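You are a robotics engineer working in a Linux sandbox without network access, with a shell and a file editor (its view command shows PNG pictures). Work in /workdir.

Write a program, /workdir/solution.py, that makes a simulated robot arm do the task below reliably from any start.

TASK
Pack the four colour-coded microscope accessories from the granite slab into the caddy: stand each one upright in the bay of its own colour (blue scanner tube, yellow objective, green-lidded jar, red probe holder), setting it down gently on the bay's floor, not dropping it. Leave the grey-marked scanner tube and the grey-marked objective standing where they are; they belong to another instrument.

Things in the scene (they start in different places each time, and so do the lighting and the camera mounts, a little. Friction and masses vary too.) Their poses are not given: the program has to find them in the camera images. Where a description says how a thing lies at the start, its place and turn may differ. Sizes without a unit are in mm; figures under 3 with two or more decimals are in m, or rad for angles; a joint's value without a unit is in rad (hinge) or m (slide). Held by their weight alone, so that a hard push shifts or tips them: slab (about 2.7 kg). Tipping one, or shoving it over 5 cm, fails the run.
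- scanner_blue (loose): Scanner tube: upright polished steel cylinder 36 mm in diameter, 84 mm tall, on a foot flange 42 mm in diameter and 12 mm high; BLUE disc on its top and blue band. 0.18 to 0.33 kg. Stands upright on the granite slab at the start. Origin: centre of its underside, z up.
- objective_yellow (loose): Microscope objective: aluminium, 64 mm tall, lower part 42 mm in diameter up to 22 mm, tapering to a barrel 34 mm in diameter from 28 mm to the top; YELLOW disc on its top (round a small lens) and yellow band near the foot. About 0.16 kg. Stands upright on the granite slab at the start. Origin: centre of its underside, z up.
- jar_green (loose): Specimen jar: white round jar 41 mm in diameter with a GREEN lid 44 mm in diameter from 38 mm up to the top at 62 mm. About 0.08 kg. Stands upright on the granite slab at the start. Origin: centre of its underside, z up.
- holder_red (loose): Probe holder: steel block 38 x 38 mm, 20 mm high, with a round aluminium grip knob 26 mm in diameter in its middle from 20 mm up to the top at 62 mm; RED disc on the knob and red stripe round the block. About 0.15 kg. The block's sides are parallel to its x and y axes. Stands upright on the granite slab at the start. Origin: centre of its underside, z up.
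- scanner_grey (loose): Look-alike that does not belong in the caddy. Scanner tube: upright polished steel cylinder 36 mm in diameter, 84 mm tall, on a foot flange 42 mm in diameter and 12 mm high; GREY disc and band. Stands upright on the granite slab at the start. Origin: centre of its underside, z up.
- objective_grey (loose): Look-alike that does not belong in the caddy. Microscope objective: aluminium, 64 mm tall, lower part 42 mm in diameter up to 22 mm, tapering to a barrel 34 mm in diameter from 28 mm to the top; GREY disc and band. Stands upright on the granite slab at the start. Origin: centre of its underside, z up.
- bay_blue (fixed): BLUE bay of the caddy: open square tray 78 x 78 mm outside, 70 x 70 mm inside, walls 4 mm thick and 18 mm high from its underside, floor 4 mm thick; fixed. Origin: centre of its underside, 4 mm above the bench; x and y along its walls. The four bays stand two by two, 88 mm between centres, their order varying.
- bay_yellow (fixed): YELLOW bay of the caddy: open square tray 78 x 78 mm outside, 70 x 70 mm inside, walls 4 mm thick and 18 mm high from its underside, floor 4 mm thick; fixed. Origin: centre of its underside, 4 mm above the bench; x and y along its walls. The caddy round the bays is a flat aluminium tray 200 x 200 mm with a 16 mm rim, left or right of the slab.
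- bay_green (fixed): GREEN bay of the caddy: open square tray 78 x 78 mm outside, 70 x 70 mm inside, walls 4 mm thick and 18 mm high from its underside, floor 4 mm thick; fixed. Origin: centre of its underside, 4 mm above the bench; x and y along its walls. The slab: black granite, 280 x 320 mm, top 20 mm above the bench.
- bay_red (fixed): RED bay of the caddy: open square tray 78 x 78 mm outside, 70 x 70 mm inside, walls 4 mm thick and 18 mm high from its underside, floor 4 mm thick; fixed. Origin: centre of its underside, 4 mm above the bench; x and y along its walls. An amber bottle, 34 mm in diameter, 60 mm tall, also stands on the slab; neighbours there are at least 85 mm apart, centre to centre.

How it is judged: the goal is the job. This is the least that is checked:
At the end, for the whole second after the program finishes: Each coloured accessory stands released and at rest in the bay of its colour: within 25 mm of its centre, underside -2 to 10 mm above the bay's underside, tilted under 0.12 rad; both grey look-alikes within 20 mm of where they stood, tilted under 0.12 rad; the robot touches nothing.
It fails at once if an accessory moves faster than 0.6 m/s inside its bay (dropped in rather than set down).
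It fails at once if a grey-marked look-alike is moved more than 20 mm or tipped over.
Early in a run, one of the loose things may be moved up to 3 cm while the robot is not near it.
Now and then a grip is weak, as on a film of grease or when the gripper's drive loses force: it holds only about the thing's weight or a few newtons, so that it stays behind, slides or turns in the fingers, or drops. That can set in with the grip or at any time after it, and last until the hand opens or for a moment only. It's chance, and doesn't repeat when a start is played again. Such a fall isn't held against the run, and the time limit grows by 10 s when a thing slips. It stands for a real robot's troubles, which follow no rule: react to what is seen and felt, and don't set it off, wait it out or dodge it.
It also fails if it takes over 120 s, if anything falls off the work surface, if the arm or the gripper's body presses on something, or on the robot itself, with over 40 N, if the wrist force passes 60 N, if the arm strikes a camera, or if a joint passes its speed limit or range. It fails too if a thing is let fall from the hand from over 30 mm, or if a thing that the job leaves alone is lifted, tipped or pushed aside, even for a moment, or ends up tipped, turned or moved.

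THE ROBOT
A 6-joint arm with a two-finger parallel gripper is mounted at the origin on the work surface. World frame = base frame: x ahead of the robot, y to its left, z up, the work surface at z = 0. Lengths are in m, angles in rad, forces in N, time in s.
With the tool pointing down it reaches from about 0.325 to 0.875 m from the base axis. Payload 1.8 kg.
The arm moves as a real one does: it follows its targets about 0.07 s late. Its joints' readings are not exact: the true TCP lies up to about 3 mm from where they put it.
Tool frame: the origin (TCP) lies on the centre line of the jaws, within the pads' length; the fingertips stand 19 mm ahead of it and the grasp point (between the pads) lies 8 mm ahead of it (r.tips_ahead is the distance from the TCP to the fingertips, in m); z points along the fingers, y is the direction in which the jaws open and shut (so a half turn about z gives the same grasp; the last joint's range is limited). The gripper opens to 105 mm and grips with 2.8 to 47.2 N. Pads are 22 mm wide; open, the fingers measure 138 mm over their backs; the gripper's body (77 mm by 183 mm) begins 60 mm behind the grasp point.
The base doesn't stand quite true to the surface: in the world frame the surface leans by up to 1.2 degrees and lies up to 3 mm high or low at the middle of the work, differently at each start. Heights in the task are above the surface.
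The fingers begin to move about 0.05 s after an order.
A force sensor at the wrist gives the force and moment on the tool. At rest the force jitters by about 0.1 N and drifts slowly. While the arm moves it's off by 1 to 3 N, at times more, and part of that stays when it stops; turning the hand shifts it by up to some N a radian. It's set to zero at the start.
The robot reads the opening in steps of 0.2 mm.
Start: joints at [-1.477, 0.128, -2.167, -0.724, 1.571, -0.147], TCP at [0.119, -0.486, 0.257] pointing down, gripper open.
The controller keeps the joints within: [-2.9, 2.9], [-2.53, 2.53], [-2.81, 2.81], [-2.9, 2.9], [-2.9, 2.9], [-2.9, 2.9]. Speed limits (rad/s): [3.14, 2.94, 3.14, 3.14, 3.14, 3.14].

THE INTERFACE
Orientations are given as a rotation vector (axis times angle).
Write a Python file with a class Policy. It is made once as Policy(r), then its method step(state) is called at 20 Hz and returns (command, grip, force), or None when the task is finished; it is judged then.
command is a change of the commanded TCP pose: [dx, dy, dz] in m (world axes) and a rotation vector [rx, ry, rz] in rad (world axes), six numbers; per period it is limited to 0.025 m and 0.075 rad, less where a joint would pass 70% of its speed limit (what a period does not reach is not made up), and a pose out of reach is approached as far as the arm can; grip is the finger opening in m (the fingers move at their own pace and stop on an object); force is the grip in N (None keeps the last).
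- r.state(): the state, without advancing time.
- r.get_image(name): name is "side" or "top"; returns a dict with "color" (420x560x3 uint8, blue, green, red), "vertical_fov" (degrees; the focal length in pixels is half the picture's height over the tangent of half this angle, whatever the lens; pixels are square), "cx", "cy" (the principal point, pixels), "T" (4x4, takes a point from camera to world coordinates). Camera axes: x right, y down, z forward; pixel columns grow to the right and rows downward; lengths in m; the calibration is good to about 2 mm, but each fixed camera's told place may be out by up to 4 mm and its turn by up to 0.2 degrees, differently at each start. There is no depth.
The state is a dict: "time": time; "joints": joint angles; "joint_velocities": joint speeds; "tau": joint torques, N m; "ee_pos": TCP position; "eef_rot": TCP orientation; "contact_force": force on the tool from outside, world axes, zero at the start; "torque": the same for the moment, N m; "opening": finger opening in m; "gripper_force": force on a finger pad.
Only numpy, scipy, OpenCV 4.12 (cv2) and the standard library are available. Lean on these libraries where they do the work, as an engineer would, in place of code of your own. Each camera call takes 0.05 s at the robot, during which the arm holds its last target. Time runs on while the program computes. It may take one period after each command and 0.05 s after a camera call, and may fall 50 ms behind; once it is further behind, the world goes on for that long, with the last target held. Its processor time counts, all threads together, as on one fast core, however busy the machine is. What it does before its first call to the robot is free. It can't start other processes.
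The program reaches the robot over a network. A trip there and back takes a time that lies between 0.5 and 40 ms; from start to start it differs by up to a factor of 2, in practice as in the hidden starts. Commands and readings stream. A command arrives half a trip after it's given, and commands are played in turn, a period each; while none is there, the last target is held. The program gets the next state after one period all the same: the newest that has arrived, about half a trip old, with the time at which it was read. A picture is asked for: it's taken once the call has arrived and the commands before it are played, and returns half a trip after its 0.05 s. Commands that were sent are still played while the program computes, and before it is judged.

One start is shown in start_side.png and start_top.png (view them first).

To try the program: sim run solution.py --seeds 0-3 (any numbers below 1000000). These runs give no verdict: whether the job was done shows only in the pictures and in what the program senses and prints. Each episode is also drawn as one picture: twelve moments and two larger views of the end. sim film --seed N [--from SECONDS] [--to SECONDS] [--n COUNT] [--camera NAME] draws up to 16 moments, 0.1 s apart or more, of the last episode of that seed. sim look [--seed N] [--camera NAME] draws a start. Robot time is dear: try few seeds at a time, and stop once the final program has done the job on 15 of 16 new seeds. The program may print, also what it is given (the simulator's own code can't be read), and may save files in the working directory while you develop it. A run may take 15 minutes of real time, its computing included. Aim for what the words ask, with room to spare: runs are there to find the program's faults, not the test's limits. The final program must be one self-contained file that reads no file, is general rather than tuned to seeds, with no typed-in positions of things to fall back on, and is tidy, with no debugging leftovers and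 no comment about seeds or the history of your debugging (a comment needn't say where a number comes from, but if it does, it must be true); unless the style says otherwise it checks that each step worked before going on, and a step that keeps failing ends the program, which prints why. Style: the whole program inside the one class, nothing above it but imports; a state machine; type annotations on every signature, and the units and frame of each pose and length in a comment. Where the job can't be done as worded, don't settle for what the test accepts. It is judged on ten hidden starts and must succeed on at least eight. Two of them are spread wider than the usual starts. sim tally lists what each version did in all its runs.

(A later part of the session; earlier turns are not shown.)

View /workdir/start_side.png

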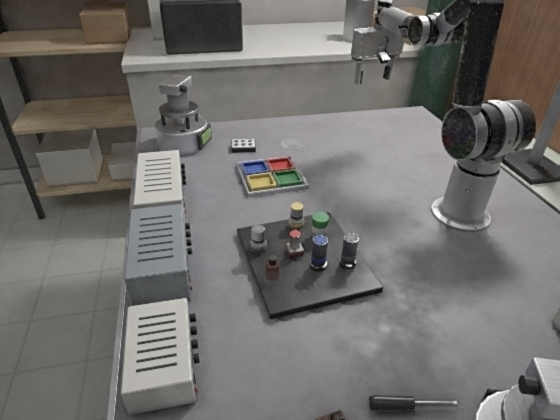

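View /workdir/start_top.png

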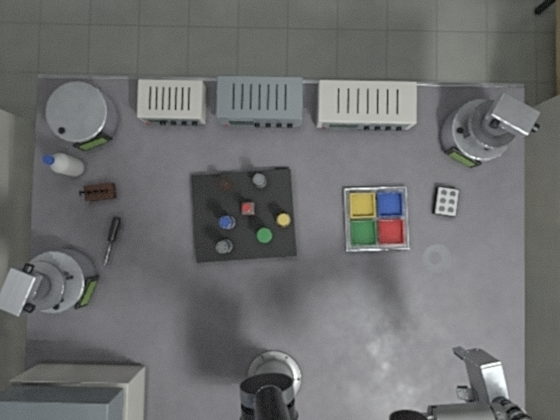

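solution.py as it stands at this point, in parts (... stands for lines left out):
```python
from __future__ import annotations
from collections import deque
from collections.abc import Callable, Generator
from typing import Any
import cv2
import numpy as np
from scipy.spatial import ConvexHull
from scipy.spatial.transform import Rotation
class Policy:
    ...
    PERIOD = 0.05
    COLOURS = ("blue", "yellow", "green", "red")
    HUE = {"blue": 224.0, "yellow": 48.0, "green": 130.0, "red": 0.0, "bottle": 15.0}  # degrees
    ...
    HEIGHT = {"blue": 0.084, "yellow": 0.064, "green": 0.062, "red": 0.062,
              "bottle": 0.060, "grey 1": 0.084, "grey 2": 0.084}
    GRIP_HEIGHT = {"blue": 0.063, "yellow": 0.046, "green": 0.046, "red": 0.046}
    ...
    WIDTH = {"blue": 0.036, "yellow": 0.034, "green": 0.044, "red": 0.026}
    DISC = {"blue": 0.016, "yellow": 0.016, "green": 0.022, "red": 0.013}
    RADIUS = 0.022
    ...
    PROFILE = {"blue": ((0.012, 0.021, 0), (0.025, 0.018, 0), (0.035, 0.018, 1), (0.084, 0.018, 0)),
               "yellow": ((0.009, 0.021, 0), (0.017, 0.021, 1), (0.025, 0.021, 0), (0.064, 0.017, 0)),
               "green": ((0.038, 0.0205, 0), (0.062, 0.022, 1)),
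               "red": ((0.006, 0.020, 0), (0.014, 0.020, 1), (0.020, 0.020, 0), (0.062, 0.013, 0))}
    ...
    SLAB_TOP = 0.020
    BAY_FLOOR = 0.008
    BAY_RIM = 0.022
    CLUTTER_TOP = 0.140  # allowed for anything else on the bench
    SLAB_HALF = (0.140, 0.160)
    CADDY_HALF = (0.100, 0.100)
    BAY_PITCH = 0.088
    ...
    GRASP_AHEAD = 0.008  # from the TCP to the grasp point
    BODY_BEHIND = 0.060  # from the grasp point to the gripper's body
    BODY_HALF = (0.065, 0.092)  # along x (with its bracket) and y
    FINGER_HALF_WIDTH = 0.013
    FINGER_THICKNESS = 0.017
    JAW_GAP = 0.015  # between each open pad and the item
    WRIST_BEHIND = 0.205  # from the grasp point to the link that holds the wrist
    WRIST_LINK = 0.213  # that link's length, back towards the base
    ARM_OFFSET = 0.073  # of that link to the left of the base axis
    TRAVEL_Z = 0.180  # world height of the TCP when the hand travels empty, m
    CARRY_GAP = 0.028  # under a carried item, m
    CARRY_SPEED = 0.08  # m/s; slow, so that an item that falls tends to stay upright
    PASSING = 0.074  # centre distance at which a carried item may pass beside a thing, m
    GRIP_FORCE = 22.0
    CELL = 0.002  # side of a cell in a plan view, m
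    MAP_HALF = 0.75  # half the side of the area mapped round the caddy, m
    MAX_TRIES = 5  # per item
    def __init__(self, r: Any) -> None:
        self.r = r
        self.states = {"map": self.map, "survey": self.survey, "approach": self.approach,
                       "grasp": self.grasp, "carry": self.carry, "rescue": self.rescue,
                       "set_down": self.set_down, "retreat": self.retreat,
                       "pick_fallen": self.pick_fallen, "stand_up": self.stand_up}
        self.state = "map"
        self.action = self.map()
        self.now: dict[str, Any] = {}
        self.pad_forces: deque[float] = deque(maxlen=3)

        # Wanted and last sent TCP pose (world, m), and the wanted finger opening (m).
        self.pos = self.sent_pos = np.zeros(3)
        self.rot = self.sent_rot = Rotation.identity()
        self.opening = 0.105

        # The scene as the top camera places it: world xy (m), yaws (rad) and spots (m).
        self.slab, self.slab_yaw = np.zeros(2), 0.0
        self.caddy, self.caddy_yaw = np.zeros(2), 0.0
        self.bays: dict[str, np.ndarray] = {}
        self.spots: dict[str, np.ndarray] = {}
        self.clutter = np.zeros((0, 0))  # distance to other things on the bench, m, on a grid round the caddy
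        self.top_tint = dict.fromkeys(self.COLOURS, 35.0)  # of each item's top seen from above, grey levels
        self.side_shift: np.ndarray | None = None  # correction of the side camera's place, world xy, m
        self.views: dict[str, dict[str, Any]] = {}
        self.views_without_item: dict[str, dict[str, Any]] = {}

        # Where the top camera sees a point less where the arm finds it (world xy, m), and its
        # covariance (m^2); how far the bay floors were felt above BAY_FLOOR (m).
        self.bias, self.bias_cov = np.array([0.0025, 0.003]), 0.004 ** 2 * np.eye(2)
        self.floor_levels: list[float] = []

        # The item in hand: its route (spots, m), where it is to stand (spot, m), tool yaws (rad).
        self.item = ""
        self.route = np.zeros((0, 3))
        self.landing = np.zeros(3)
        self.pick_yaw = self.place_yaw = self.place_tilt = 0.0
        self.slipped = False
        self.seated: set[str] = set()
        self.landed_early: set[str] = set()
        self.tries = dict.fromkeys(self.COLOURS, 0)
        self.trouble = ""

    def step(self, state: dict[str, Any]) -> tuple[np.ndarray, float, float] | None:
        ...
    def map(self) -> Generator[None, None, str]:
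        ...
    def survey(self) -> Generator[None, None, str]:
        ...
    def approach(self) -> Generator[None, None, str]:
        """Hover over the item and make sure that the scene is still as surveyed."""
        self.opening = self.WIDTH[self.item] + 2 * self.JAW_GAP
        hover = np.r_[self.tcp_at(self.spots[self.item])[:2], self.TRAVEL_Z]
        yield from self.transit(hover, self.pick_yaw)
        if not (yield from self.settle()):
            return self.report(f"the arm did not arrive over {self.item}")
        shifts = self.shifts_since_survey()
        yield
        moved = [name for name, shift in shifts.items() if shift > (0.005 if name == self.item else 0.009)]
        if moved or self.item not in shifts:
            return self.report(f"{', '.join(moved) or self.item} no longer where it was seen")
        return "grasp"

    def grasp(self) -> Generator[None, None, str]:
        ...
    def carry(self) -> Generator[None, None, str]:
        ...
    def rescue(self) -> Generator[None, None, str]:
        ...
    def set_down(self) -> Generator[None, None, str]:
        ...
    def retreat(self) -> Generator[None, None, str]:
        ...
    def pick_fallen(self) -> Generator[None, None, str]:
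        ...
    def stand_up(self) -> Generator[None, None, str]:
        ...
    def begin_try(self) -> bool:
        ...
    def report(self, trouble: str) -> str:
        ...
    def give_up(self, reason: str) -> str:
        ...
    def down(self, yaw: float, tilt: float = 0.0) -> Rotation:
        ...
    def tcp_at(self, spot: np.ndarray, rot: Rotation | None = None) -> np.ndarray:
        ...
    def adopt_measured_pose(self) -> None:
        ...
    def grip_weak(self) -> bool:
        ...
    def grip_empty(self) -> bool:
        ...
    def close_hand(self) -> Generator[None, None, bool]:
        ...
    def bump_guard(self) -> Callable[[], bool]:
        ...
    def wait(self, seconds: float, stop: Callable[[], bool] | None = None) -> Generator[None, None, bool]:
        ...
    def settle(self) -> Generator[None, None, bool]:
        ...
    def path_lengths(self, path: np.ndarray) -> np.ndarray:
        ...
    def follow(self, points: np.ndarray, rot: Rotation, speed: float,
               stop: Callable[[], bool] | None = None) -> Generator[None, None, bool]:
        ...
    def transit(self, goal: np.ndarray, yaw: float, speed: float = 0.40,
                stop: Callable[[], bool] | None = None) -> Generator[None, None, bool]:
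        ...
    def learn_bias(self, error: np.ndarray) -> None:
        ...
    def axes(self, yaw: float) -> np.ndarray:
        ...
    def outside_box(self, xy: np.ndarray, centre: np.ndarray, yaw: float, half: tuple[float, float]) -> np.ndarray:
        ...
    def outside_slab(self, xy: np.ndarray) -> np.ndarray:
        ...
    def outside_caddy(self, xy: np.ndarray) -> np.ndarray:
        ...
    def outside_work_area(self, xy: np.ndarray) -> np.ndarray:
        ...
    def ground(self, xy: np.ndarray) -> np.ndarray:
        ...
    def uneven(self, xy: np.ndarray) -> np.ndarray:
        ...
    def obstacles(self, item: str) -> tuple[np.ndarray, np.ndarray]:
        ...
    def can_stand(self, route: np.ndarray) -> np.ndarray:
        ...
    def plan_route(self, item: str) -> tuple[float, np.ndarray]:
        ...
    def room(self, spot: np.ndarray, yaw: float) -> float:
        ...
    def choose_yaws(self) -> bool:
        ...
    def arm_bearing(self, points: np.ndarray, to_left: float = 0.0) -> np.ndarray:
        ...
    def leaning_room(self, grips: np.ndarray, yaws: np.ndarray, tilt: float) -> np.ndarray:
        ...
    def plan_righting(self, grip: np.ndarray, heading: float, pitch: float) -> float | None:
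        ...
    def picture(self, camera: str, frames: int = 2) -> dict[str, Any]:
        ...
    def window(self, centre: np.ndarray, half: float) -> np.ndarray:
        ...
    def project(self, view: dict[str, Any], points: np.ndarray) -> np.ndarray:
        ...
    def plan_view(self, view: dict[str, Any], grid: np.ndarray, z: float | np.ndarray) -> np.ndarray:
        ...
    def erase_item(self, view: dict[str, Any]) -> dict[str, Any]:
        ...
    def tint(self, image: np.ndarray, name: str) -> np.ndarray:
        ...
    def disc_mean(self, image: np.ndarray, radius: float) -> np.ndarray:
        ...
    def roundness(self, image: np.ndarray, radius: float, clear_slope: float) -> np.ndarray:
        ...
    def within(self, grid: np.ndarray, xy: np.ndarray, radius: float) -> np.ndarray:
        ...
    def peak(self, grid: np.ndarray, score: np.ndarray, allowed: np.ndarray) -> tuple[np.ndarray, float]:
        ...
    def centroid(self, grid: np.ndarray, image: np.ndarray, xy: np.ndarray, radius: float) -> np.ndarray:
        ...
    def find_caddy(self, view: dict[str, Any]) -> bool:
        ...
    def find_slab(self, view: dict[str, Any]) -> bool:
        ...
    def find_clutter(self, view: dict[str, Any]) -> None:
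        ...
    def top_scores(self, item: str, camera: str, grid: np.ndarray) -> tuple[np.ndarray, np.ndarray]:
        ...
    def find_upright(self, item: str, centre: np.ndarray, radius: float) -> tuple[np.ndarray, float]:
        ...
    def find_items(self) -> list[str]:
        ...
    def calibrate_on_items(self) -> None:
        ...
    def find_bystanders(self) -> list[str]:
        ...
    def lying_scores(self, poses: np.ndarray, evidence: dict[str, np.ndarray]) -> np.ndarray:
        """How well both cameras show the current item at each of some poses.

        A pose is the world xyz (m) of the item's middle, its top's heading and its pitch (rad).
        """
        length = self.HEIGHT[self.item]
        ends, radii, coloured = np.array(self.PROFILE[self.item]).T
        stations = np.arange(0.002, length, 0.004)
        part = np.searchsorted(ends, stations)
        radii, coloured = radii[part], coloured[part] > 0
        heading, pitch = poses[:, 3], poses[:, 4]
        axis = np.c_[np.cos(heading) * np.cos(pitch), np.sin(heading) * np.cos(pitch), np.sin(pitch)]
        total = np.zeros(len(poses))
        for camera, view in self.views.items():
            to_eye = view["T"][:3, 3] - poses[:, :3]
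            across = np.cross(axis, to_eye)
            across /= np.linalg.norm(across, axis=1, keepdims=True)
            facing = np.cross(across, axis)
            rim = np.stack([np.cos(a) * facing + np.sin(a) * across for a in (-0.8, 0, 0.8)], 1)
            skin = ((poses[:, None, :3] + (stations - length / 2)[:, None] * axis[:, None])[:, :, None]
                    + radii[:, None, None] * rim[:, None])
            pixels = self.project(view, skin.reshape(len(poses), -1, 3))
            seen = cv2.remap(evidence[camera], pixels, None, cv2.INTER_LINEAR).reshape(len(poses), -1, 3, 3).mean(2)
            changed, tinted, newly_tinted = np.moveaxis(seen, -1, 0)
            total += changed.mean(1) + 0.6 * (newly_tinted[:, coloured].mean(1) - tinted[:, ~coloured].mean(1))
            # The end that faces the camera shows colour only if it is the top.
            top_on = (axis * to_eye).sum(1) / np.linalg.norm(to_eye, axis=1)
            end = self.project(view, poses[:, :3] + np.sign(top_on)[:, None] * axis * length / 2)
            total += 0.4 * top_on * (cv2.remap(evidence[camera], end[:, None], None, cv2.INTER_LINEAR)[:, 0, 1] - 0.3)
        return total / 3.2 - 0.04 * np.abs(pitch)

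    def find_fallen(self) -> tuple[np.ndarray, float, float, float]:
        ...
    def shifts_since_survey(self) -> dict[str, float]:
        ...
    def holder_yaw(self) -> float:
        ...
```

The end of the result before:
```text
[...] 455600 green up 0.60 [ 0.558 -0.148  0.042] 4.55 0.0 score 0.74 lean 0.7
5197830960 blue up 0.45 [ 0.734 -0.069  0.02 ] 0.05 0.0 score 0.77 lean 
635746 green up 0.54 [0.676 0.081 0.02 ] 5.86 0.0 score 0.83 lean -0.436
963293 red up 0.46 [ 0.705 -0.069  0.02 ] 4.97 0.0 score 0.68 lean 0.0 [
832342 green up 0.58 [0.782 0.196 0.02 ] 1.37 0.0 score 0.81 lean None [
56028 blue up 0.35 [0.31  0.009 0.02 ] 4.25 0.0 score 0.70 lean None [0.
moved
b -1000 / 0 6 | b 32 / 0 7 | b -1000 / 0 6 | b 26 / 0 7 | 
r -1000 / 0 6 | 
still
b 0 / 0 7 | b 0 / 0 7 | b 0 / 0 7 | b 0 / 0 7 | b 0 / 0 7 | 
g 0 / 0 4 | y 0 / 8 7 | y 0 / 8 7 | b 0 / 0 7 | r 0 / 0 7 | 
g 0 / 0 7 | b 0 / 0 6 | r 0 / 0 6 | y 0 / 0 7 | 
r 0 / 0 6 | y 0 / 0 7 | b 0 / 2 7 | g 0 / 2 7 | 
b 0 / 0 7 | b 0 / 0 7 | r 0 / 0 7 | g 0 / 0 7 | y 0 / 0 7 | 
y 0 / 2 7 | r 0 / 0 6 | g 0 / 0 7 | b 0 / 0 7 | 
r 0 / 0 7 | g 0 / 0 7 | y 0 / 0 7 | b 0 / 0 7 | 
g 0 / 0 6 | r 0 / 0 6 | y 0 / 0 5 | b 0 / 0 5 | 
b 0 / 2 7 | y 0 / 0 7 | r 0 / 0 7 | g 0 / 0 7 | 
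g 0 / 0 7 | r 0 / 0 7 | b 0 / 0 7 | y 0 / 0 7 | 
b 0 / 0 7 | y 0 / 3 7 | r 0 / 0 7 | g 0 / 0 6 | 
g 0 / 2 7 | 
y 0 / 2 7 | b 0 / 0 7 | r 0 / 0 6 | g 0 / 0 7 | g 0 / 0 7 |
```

```bash
cd /workdir; python3 - <<'E'
s=open('solution.py').read()
def rep(a,b,n=1):
    global s
    assert s.count(a)>=1,a
    s=s.replace(a,b)
rep("0.4 * top_on * (cv2.remap(evidence[camera], end[:, None], None, cv2.INTER_LINEAR)[:, 0, 1] - 0.3)","0.3 * top_on * cv2.remap(evidence[camera], end[:, None], None, cv2.INTER_LINEAR)[:, 0, 1]")
rep("""        moved = [name for name, shift in shifts.items() if shift > (0.005 if name == self.item else 0.009)]
        if moved or self.item not in shifts:
            return self.report(f"{', '.join(moved) or self.item} no longer where it was seen")
""","""        if shifts.get(self.item, np.inf) > 0.005:
            return self.report(f"{self.item} is no longer where it was seen")
        # A neighbour half hidden by the hand can seem shifted, so each gets one second look.
        moved = {name for name, shift in shifts.items() if shift > 0.011} - self.looked_again
        if moved:
            self.looked_again |= moved
            return self.report(f"{', '.join(sorted(moved))} seems to have moved")
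""")
rep("""        self.landed_early: set[str] = set()
""","""        self.landed_early: set[str] = set()
        self.looked_again: set[str] = set()
""")
open('solution.py','w').write(s)
E
python3 t7.py 674614 694134 5197795008 23271:26.0 656060:13 5197794969 98344 455600:13.5 5197830960 635746 963293:12.95 832342 56028| cut -c1-72; sed -n 1,420p solution.py; awk 'length>120' solution.py; wc -l solution.py
```

```text
674614 yellow up 0.52 [0.602 0.06  0.044] 1.37 0.6 score 0.81 lean -0.43
694134 yellow up 0.57 [ 0.5   -0.163  0.02 ] 0.05 0.0 score 0.77 lean No
5197795008 yellow up 0.51 [0.637 0.109 0.02 ] 1.41 0.0 score 0.87 lean N
23271 blue up 0.67 [ 0.523 -0.016  0.02 ] 1.73 0.0 score 0.72 lean -0.20
656060 yellow up 0.57 [ 0.361 -0.112  0.02 ] 3.98 0.0 score 0.67 lean 0.
5197794969 red up 0.75 [0.651 0.357 0.035] 1.31 0.3 score 0.64 lean -0.7
98344 yellow up 0.51 [0.376 0.031 0.04 ] 4.19 0.0 score 0.76 lean None [
455600 green up 0.60 [ 0.558 -0.148  0.042] 4.55 0.0 score 0.71 lean 0.7
5197830960 blue up 0.45 [ 0.734 -0.069  0.02 ] 0.05 0.0 score 0.77 lean 
635746 green up 0.54 [0.676 0.081 0.02 ] 5.86 0.0 score 0.82 lean -0.436
963293 red up 0.46 [ 0.705 -0.069  0.02 ] 4.97 0.0 score 0.65 lean 0.0 [
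832342 green up 0.58 [0.781 0.198 0.02 ] 1.42 0.0 score 0.81 lean None [
56028 blue up 0.35 [0.31  0.009 0.02 ] 4.25 0.0 score 0.67 lean None [0.
from __future__ import annotations

from collections import deque
from collections.abc import Callable, Generator
from typing import Any

import cv2
import numpy as np
from scipy.spatial import ConvexHull
from scipy.spatial.transform import Rotation


class Policy:
    """Packs the four colour-coded accessories into the bays of their colours.

    A state machine. Each state is a generator that yields once per control period and
    returns the name of the next state:

        map -> survey -> approach -> grasp -> carry -> set_down -> retreat -> survey ...
        carry -> rescue -> set_down     the grip goes weak: put the item down nearby
        survey -> pick_fallen -> stand_up -> set_down     a dropped item lies on its side
        any step that did not work -> retreat -> survey -> done | failed

    Lengths are in m, angles in rad, forces in N and times in s unless a comment says
    otherwise. Positions are in the world frame. A "spot" is the world xyz of the centre
    of a thing's underside; a "yaw" is a turn about world z; a "view" is a camera picture
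    with its calibration.
    """

    PERIOD = 0.05
    COLOURS = ("blue", "yellow", "green", "red")
    HUE = {"blue": 224.0, "yellow": 48.0, "green": 130.0, "red": 0.0, "bottle": 15.0}  # degrees

    # Heights above a thing's underside, m. Both look-alikes count as the taller one.
    HEIGHT = {"blue": 0.084, "yellow": 0.064, "green": 0.062, "red": 0.062,
              "bottle": 0.060, "grey 1": 0.084, "grey 2": 0.084}
    GRIP_HEIGHT = {"blue": 0.063, "yellow": 0.046, "green": 0.046, "red": 0.046}
    # Diameter where an item is gripped, radius of its coloured top, and of any thing's outline, m.
    WIDTH = {"blue": 0.036, "yellow": 0.034, "green": 0.044, "red": 0.026}
    DISC = {"blue": 0.016, "yellow": 0.016, "green": 0.022, "red": 0.013}
    RADIUS = 0.022
    # Each item as a stack of cylinders from its underside up: (upper end, radius, coloured), m.
    PROFILE = {"blue": ((0.012, 0.021, 0), (0.025, 0.018, 0), (0.035, 0.018, 1), (0.084, 0.018, 0)),
               "yellow": ((0.009, 0.021, 0), (0.017, 0.021, 1), (0.025, 0.021, 0), (0.064, 0.017, 0)),
               "green": ((0.038, 0.0205, 0), (0.062, 0.022, 1)),
               "red": ((0.006, 0.020, 0), (0.014, 0.020, 1), (0.020, 0.020, 0), (0.062, 0.013, 0))}

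    # World heights of the surfaces, m; half sizes and spacing in the slab's or caddy's own axes, m.
    SLAB_TOP = 0.020
    BAY_FLOOR = 0.008
    BAY_RIM = 0.022
    CLUTTER_TOP = 0.140  # allowed for anything else on the bench
    SLAB_HALF = (0.140, 0.160)
    CADDY_HALF = (0.100, 0.100)
    BAY_PITCH = 0.088

    # The hand, tool frame, m.
    GRASP_AHEAD = 0.008  # from the TCP to the grasp point
    BODY_BEHIND = 0.060  # from the grasp point to the gripper's body
    BODY_HALF = (0.065, 0.092)  # along x (with its bracket) and y
    FINGER_HALF_WIDTH = 0.013
    FINGER_THICKNESS = 0.017
    JAW_GAP = 0.015  # between each open pad and the item
    WRIST_BEHIND = 0.205  # from the grasp point to the link that holds the wrist
    WRIST_LINK = 0.213  # that link's length, back towards the base
    ARM_OFFSET = 0.073  # of that link to the left of the base axis

    TRAVEL_Z = 0.180  # world height of the TCP when the hand travels empty, m
    CARRY_GAP = 0.028  # under a carried item, m
    CARRY_SPEED = 0.08  # m/s; slow, so that an item that falls tends to stay upright
    PASSING = 0.074  # centre distance at which a carried item may pass beside a thing, m
    GRIP_FORCE = 22.0
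    CELL = 0.002  # side of a cell in a plan view, m
    MAP_HALF = 0.75  # half the side of the area mapped round the caddy, m
    MAX_TRIES = 5  # per item

    def __init__(self, r: Any) -> None:
        self.r = r
        self.states = {"map": self.map, "survey": self.survey, "approach": self.approach,
                       "grasp": self.grasp, "carry": self.carry, "rescue": self.rescue,
                       "set_down": self.set_down, "retreat": self.retreat,
                       "pick_fallen": self.pick_fallen, "stand_up": self.stand_up}
        self.state = "map"
        self.action = self.map()
        self.now: dict[str, Any] = {}
        self.pad_forces: deque[float] = deque(maxlen=3)

        # Wanted and last sent TCP pose (world, m), and the wanted finger opening (m).
        self.pos = self.sent_pos = np.zeros(3)
        self.rot = self.sent_rot = Rotation.identity()
        self.opening = 0.105

        # The scene as the top camera places it: world xy (m), yaws (rad) and spots (m).
        self.slab, self.slab_yaw = np.zeros(2), 0.0
        self.caddy, self.caddy_yaw = np.zeros(2), 0.0
        self.bays: dict[str, np.ndarray] = {}
        self.spots: dict[str, np.ndarray] = {}
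        self.clutter = np.zeros((0, 0))  # distance to other things on the bench, m, on a grid round the caddy
        self.top_tint = dict.fromkeys(self.COLOURS, 35.0)  # of each item's top seen from above, grey levels
        self.side_shift: np.ndarray | None = None  # correction of the side camera's place, world xy, m
        self.views: dict[str, dict[str, Any]] = {}
        self.views_without_item: dict[str, dict[str, Any]] = {}

        # Where the top camera sees a point less where the arm finds it (world xy, m), and its
        # covariance (m^2); how far the bay floors were felt above BAY_FLOOR (m).
        self.bias, self.bias_cov = np.array([0.0025, 0.003]), 0.004 ** 2 * np.eye(2)
        self.floor_levels: list[float] = []

        # The item in hand: its route (spots, m), where it is to stand (spot, m), tool yaws (rad).
        self.item = ""
        self.route = np.zeros((0, 3))
        self.landing = np.zeros(3)
        self.pick_yaw = self.place_yaw = self.place_tilt = 0.0
        self.slipped = False
        self.seated: set[str] = set()
        self.landed_early: set[str] = set()
        self.looked_again: set[str] = set()
        self.tries = dict.fromkeys(self.COLOURS, 0)
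        self.trouble = ""

    def step(self, state: dict[str, Any]) -> tuple[np.ndarray, float, float] | None:
        """Run the current state for one period; the command is a world pose change (m, rad)."""
        self.now = state
        self.pad_forces.append(state["gripper_force"])
        while self.state in self.states:
            try:
                next(self.action)
            except StopIteration as end:
                self.state = end.value
                if self.state in self.states:
                    self.action = self.states[self.state]()
            else:
                command = np.r_[self.pos - self.sent_pos, (self.rot * self.sent_rot.inv()).as_rotvec()]
                self.sent_pos, self.sent_rot = self.pos, self.rot
                return command, self.opening, self.GRIP_FORCE
        return None

    # ------------------------------------------------------------------ states

    def map(self) -> Generator[None, None, str]:
        """Find the caddy and the slab, which do not move."""
        self.adopt_measured_pose()
        for _ in range(3):
            view = self.picture("top")
            found = self.find_caddy(view) and self.find_slab(view)
            yield
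            if found:
                self.find_clutter(view)
                return "survey"
        return self.give_up("the caddy or the slab cannot be made out")

    def survey(self) -> Generator[None, None, str]:
        """Look at everything, check the last placement and plan the next one."""
        for look in range(3):
            self.views = {camera: self.picture(camera) for camera in ("top", "side")}
            missing = self.find_items() or self.find_bystanders()
            yield
            if not missing:
                break
            if missing == [self.item] and look > 0:
                self.seated.discard(self.item)
                return "pick_fallen"
        else:
            return self.give_up(f"not seen standing upright: {', '.join(missing)}")
        if self.side_shift is None:
            self.calibrate_on_items()

        for colour in sorted(self.seated):
            error = self.spots[colour][:2] - self.bays[colour]  # world xy, m
            if np.linalg.norm(error) > 0.020:
                self.seated.remove(colour)
                self.report(f"{colour} is not in the middle of its bay")
            elif colour == self.item:
                print(f"{self.now['time']:5.1f} s  {colour} packed, "
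                      f"{1000 * np.linalg.norm(error):.0f} mm from the centre of its bay")
                if not self.slipped:
                    self.learn_bias(error)
        if len(self.seated) == len(self.COLOURS):
            print("Done: all four accessories stand in their bays.")
            return "done"

        plans = {colour: self.plan_route(colour) for colour in self.COLOURS if colour not in self.seated}
        for colour in sorted(plans, key=lambda c: plans[c][0]):
            self.item, self.route = colour, plans[colour][1]
            if self.choose_yaws():
                break
        else:
            return self.give_up(f"no room for the fingers at {', '.join(plans)}")
        self.views_without_item = {camera: self.erase_item(view) for camera, view in self.views.items()}
        yield
        return "approach" if self.begin_try() else "failed"

    def approach(self) -> Generator[None, None, str]:
        """Hover over the item and make sure that the scene is still as surveyed."""
        self.opening = self.WIDTH[self.item] + 2 * self.JAW_GAP
        hover = np.r_[self.tcp_at(self.spots[self.item])[:2], self.TRAVEL_Z]
        yield from self.transit(hover, self.pick_yaw)
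        if not (yield from self.settle()):
            return self.report(f"the arm did not arrive over {self.item}")
        shifts = self.shifts_since_survey()
        yield
        if shifts.get(self.item, np.inf) > 0.005:
            return self.report(f"{self.item} is no longer where it was seen")
        # A neighbour half hidden by the hand can seem shifted, so each gets one second look.
        moved = {name for name, shift in shifts.items() if shift > 0.011} - self.looked_again
        if moved:
            self.looked_again |= moved
            return self.report(f"{', '.join(sorted(moved))} seems to have moved")
        return "grasp"

    def grasp(self) -> Generator[None, None, str]:
        """Lower the open fingers round the item and close them slowly."""
        goal = self.tcp_at(self.spots[self.item])
        tips_clear = self.spots[self.item][2] + self.HEIGHT[self.item] + self.r.tips_ahead + 0.010
        for z, speed in ((tips_clear, 0.12), (goal[2], 0.05)):
            if not (yield from self.follow(np.r_[goal[:2], z], self.rot, speed, self.bump_guard())):
                self.pos = self.now["ee_pos"] + [0, 0, 0.003]
                return self.report(f"the fingers met something above {self.item}")
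        yield from self.wait(0.15)
        return "carry" if (yield from self.close_hand()) else "retreat"

    def carry(self) -> Generator[None, None, str]:
        """Lift the item and take it along its route, feeling the grip all the way."""
        path = self.tcp_at(self.route)
        held = ((yield from self.follow(path[0], self.rot, 0.10, self.grip_weak))
                and (yield from self.wait(0.15, self.grip_weak))
                and (yield from self.follow(path, self.down(self.place_yaw), self.CARRY_SPEED, self.grip_weak)))
        self.landing = np.r_[self.bays[self.item], self.BAY_FLOOR]
        return "set_down" if held else "rescue"

    def rescue(self) -> Generator[None, None, str]:
        """The grip is failing: go to the nearest place on the route where the item can stand."""
        self.slipped = True
        self.report(f"the grip on {self.item} is failing")
        path = self.tcp_at(self.route)
        along = self.path_lengths(path[:, :2])
        here = int(np.argmin(np.linalg.norm(path[:, :2] - self.pos[:2], axis=1)))
        there = int(np.argmin(np.where(self.can_stand(self.route[:, :2]), np.abs(along - along[here]), np.inf)))
        self.landing = np.r_[self.route[there, :2], self.ground(self.route[there, :2])]
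        if there == here:
            self.pos = np.r_[path[here, :2], min(self.pos[2], self.now["ee_pos"][2] + 0.005)]
        elif not self.grip_empty():
            leg = path[here + 1:there + 1] if there > here else path[there:here][::-1]
            ends = {0: self.down(self.pick_yaw), len(path) - 1: self.down(self.place_yaw)}
            yield from self.follow(leg, ends.get(there, self.rot), self.CARRY_SPEED, self.grip_empty)
        return "set_down"

    def set_down(self) -> Generator[None, None, str]:
        """Lower the item until the wrist feels it stand."""
        in_bay = np.linalg.norm(self.landing[:2] - self.bays[self.item]) < 0.001
        nominal = self.tcp_at(self.landing, self.rot)[2]  # world height of the TCP at touchdown, m
        expected = nominal + (min(self.floor_levels, default=0.0) if in_bay else 0.0)
        if not self.slipped:
            yield from self.wait(0.2, self.grip_weak)

        touched = False
        support = [self.now["contact_force"][2]] * 8
        while not touched and not self.grip_empty():
            self.slipped |= self.grip_weak()
            above = self.pos[2] - expected
            if above < -0.007 and (self.slipped or self.pos[2] < nominal - 0.014):
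                self.slipped = True  # it stands by now, and the fingers are sliding down it
                break
            # An item that has slid in the fingers lands early, so the fast part ends well above.
            if above > 0.045:
                speed = 0.12
            elif above > 0.010:
                speed = 0.04 if self.grip_weak() else 0.025
            else:
                speed = 0.012
            self.pos = self.pos - [0, 0, speed * self.PERIOD]
            yield
            support.append(self.now["contact_force"][2])
            hanging = np.median(support[-9:-3])
            if above < 0.045 and support[-1] - hanging > 3.0:
                self.pos = np.r_[self.pos[:2], max(self.pos[2], self.now["ee_pos"][2] - 0.0003)]
                yield from self.wait(0.25)
                touched = self.now["contact_force"][2] - hanging > 2.0

        self.spots[self.item] = np.r_[self.now["ee_pos"][:2] + self.bias, self.landing[2]]
        early = self.now["ee_pos"][2] - expected
        if self.grip_empty():
            self.report(f"{self.item} slid out of the fingers")
        elif in_bay and early > (0.013 if self.item in self.landed_early else 0.010):
            self.landed_early.add(self.item)
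            self.report(f"{self.item} landed {1000 * early:.0f} mm early and will be set down again")
        elif in_bay:
            self.seated.add(self.item)
            if not self.slipped:
                self.floor_levels.append(self.now["ee_pos"][2] - nominal)
        return "retreat"

    def retreat(self) -> Generator[None, None, str]:
        """Open the hand, rise straight up and move out of the cameras' way."""
        self.opening = self.WIDTH[self.item] + 2 * self.JAW_GAP
        yield from self.wait(1.0, lambda: self.now["opening"] > self.opening - 0.003)
        if self.now["opening"] < self.opening - 0.010:
            return self.give_up("the hand does not open")
        yield from self.follow(np.r_[self.pos[:2], max(self.pos[2], self.TRAVEL_Z)], self.rot, 0.20)
        x_axis = self.rot.apply([1, 0, 0])
        if abs(x_axis[2]) > 0.05:
            yield from self.follow(self.pos, self.down(np.arctan2(x_axis[1], x_axis[0])), 0.20)
        bearing = np.copysign(0.9, self.caddy[1] - self.slab[1])
        yield from self.transit(np.r_[0.36 * np.cos(bearing), 0.36 * np.sin(bearing), 0.21], bearing)
        yield from self.settle()
        return "survey"

    def pick_fallen(self) -> Generator[None, None, str]:
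        """Grip an item that lies on its side, with the hand leaning over its top end."""
        grip, heading, pitch, score = self.find_fallen()
        if score < 0.45:
            return self.give_up(f"{self.item} is seen neither standing nor lying")
        self.report(f"{self.item} lies on its side")
        self.spots[self.item] = np.r_[grip[:2], self.ground(grip[:2])]
        lean = self.plan_righting(grip, heading, pitch)
        if lean is None:
            return self.give_up(f"{self.item} lies where the hand has no room to stand it up")
        if not self.begin_try():
            return "failed"
        yield

        self.opening = self.WIDTH[self.item] + 2 * self.JAW_GAP
        rot = self.down(self.pick_yaw, lean)
        goal = grip + np.r_[-self.bias, 0.002] - rot.apply([0, 0, self.GRASP_AHEAD])
        yield from self.transit(np.r_[goal[:2], self.TRAVEL_Z + 0.03], self.pick_yaw)
        yield from self.follow(np.r_[goal[:2], self.TRAVEL_Z], rot, 0.10)
        if not (yield from self.settle()):
            return self.report(f"the arm did not arrive over {self.item}")
        for above, speed in ((0.045, 0.12), (0.012, 0.04), (0.0, 0.015)):
            if not (yield from self.follow(goal + [0, 0, above], rot, speed, self.bump_guard())):
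                self.pos = self.now["ee_pos"] + [0, 0, 0.003]
                if self.pos[2] > goal[2] + 0.014:
                    return self.report(f"the fingers met something above {self.item}")
                break
        yield from self.wait(0.15)
        return "stand_up" if (yield from self.close_hand()) else "retreat"

    def stand_up(self) -> Generator[None, None, str]:
        """Lift the lying item, take it to a free place and turn it upright there."""
        upright = self.down(self.place_yaw, self.place_tilt)
        goal = self.tcp_at(self.landing, upright)
        over = np.r_[goal[:2], self.TRAVEL_Z]
        held = ((yield from self.follow(np.r_[self.pos[:2], self.TRAVEL_Z], self.rot, 0.15, self.grip_empty))
                and (yield from self.follow(self.pos, self.down(self.pick_yaw), 0.15, self.grip_empty))
                and (yield from self.transit(over, self.place_yaw, 0.25, self.grip_empty)))
        for _ in range(2 if held else 0):
            if not (yield from self.follow(over, upright, 0.15, self.grip_empty)) or (yield from self.settle()):
                break
            self.report(f"the hand did not turn {self.item} all the way")
        return "set_down"

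    def begin_try(self) -> bool:
        """Count a try at the current item; False once there have been too many."""
        self.slipped = False
        self.tries[self.item] += 1
        if self.tries[self.item] > self.MAX_TRIES:
            self.give_up(f"{self.item} failed {self.MAX_TRIES} times; last: {self.trouble}")
        return self.tries[self.item] <= self.MAX_TRIES

    def report(self, trouble: str) -> str:
        """Note a step that did not work; returns the state that recovers from it."""
        self.trouble = trouble
        print(f"{self.now['time']:5.1f} s  {trouble}")
        return "retreat"

    def give_up(self, reason: str) -> str:
        print(f"Stopped: {reason}.")
        return "failed"

    # ------------------------------------------------------------------ motion and touch

    def down(self, yaw: float, tilt: float = 0.0) -> Rotation:
        """World orientation of the tool pointing down, x at this yaw, fingers tilted towards x."""
        return Rotation.from_euler("yxz", [tilt, np.pi, yaw])

    def tcp_at(self, spot: np.ndarray, rot: Rotation | None = None) -> np.ndarray:
        """World TCP position(s), m, for holding the current item upright at the spot(s)."""
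        fingers = np.array([0, 0, -1.0]) if rot is None else rot.apply([0, 0, 1])
        return spot + np.r_[-self.bias, self.GRIP_HEIGHT[self.item]] - self.GRASP_AHEAD * fingers

    def adopt_measured_pose(self) -> None:
        self.pos = self.sent_pos = np.array(self.now["ee_pos"])
        self.rot = self.sent_rot = Rotation.from_rotvec(self.now["eef_rot"])

    def grip_weak(self) -> bool:
        return (self.pad_forces[-1] < 0.5 * self.GRIP_FORCE or max(self.pad_forces) < 0.85 * self.GRIP_FORCE
                or self.grip_empty())

    def grip_empty(self) -> bool:
        return self.now["opening"] < self.WIDTH[self.item] - 0.007

    def close_hand(self) -> Generator[None, None, bool]:
        """Close slowly on the item, again if the grip is weak; False if it is not held."""
        width = self.WIDTH[self.item]
        for _ in range(3):
            while self.opening > width - 0.004:
                self.opening -= 0.002
                yield
            self.opening = width - 0.014
            yield from self.wait(0.3)
            if abs(self.now["opening"] - width) > 0.005:
                self.report(f"the fingers did not close on {self.item}")
                return False
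            if not self.grip_weak():
                return True
            self.report(f"weak grip on {self.item}, gripping again")
            self.opening = width + 0.016
            yield from self.wait(0.4)
        return False

    def bump_guard(self) -> Callable[[], bool]:
        """A test that turns true once the wrist force has left its present value."""
        start = np.array(self.now["contact_force"])
        return lambda: bool(np.linalg.norm(self.now["contact_force"] - start) > 7.0)

    def wait(self, seconds: float, stop: Callable[[], bool] | None = None) -> Generator[None, None, bool]:
        """Hold still; False if cut short by `stop`."""
        for _ in range(round(seconds / self.PERIOD)):
            yield
            if stop and stop():
958 solution.py
```

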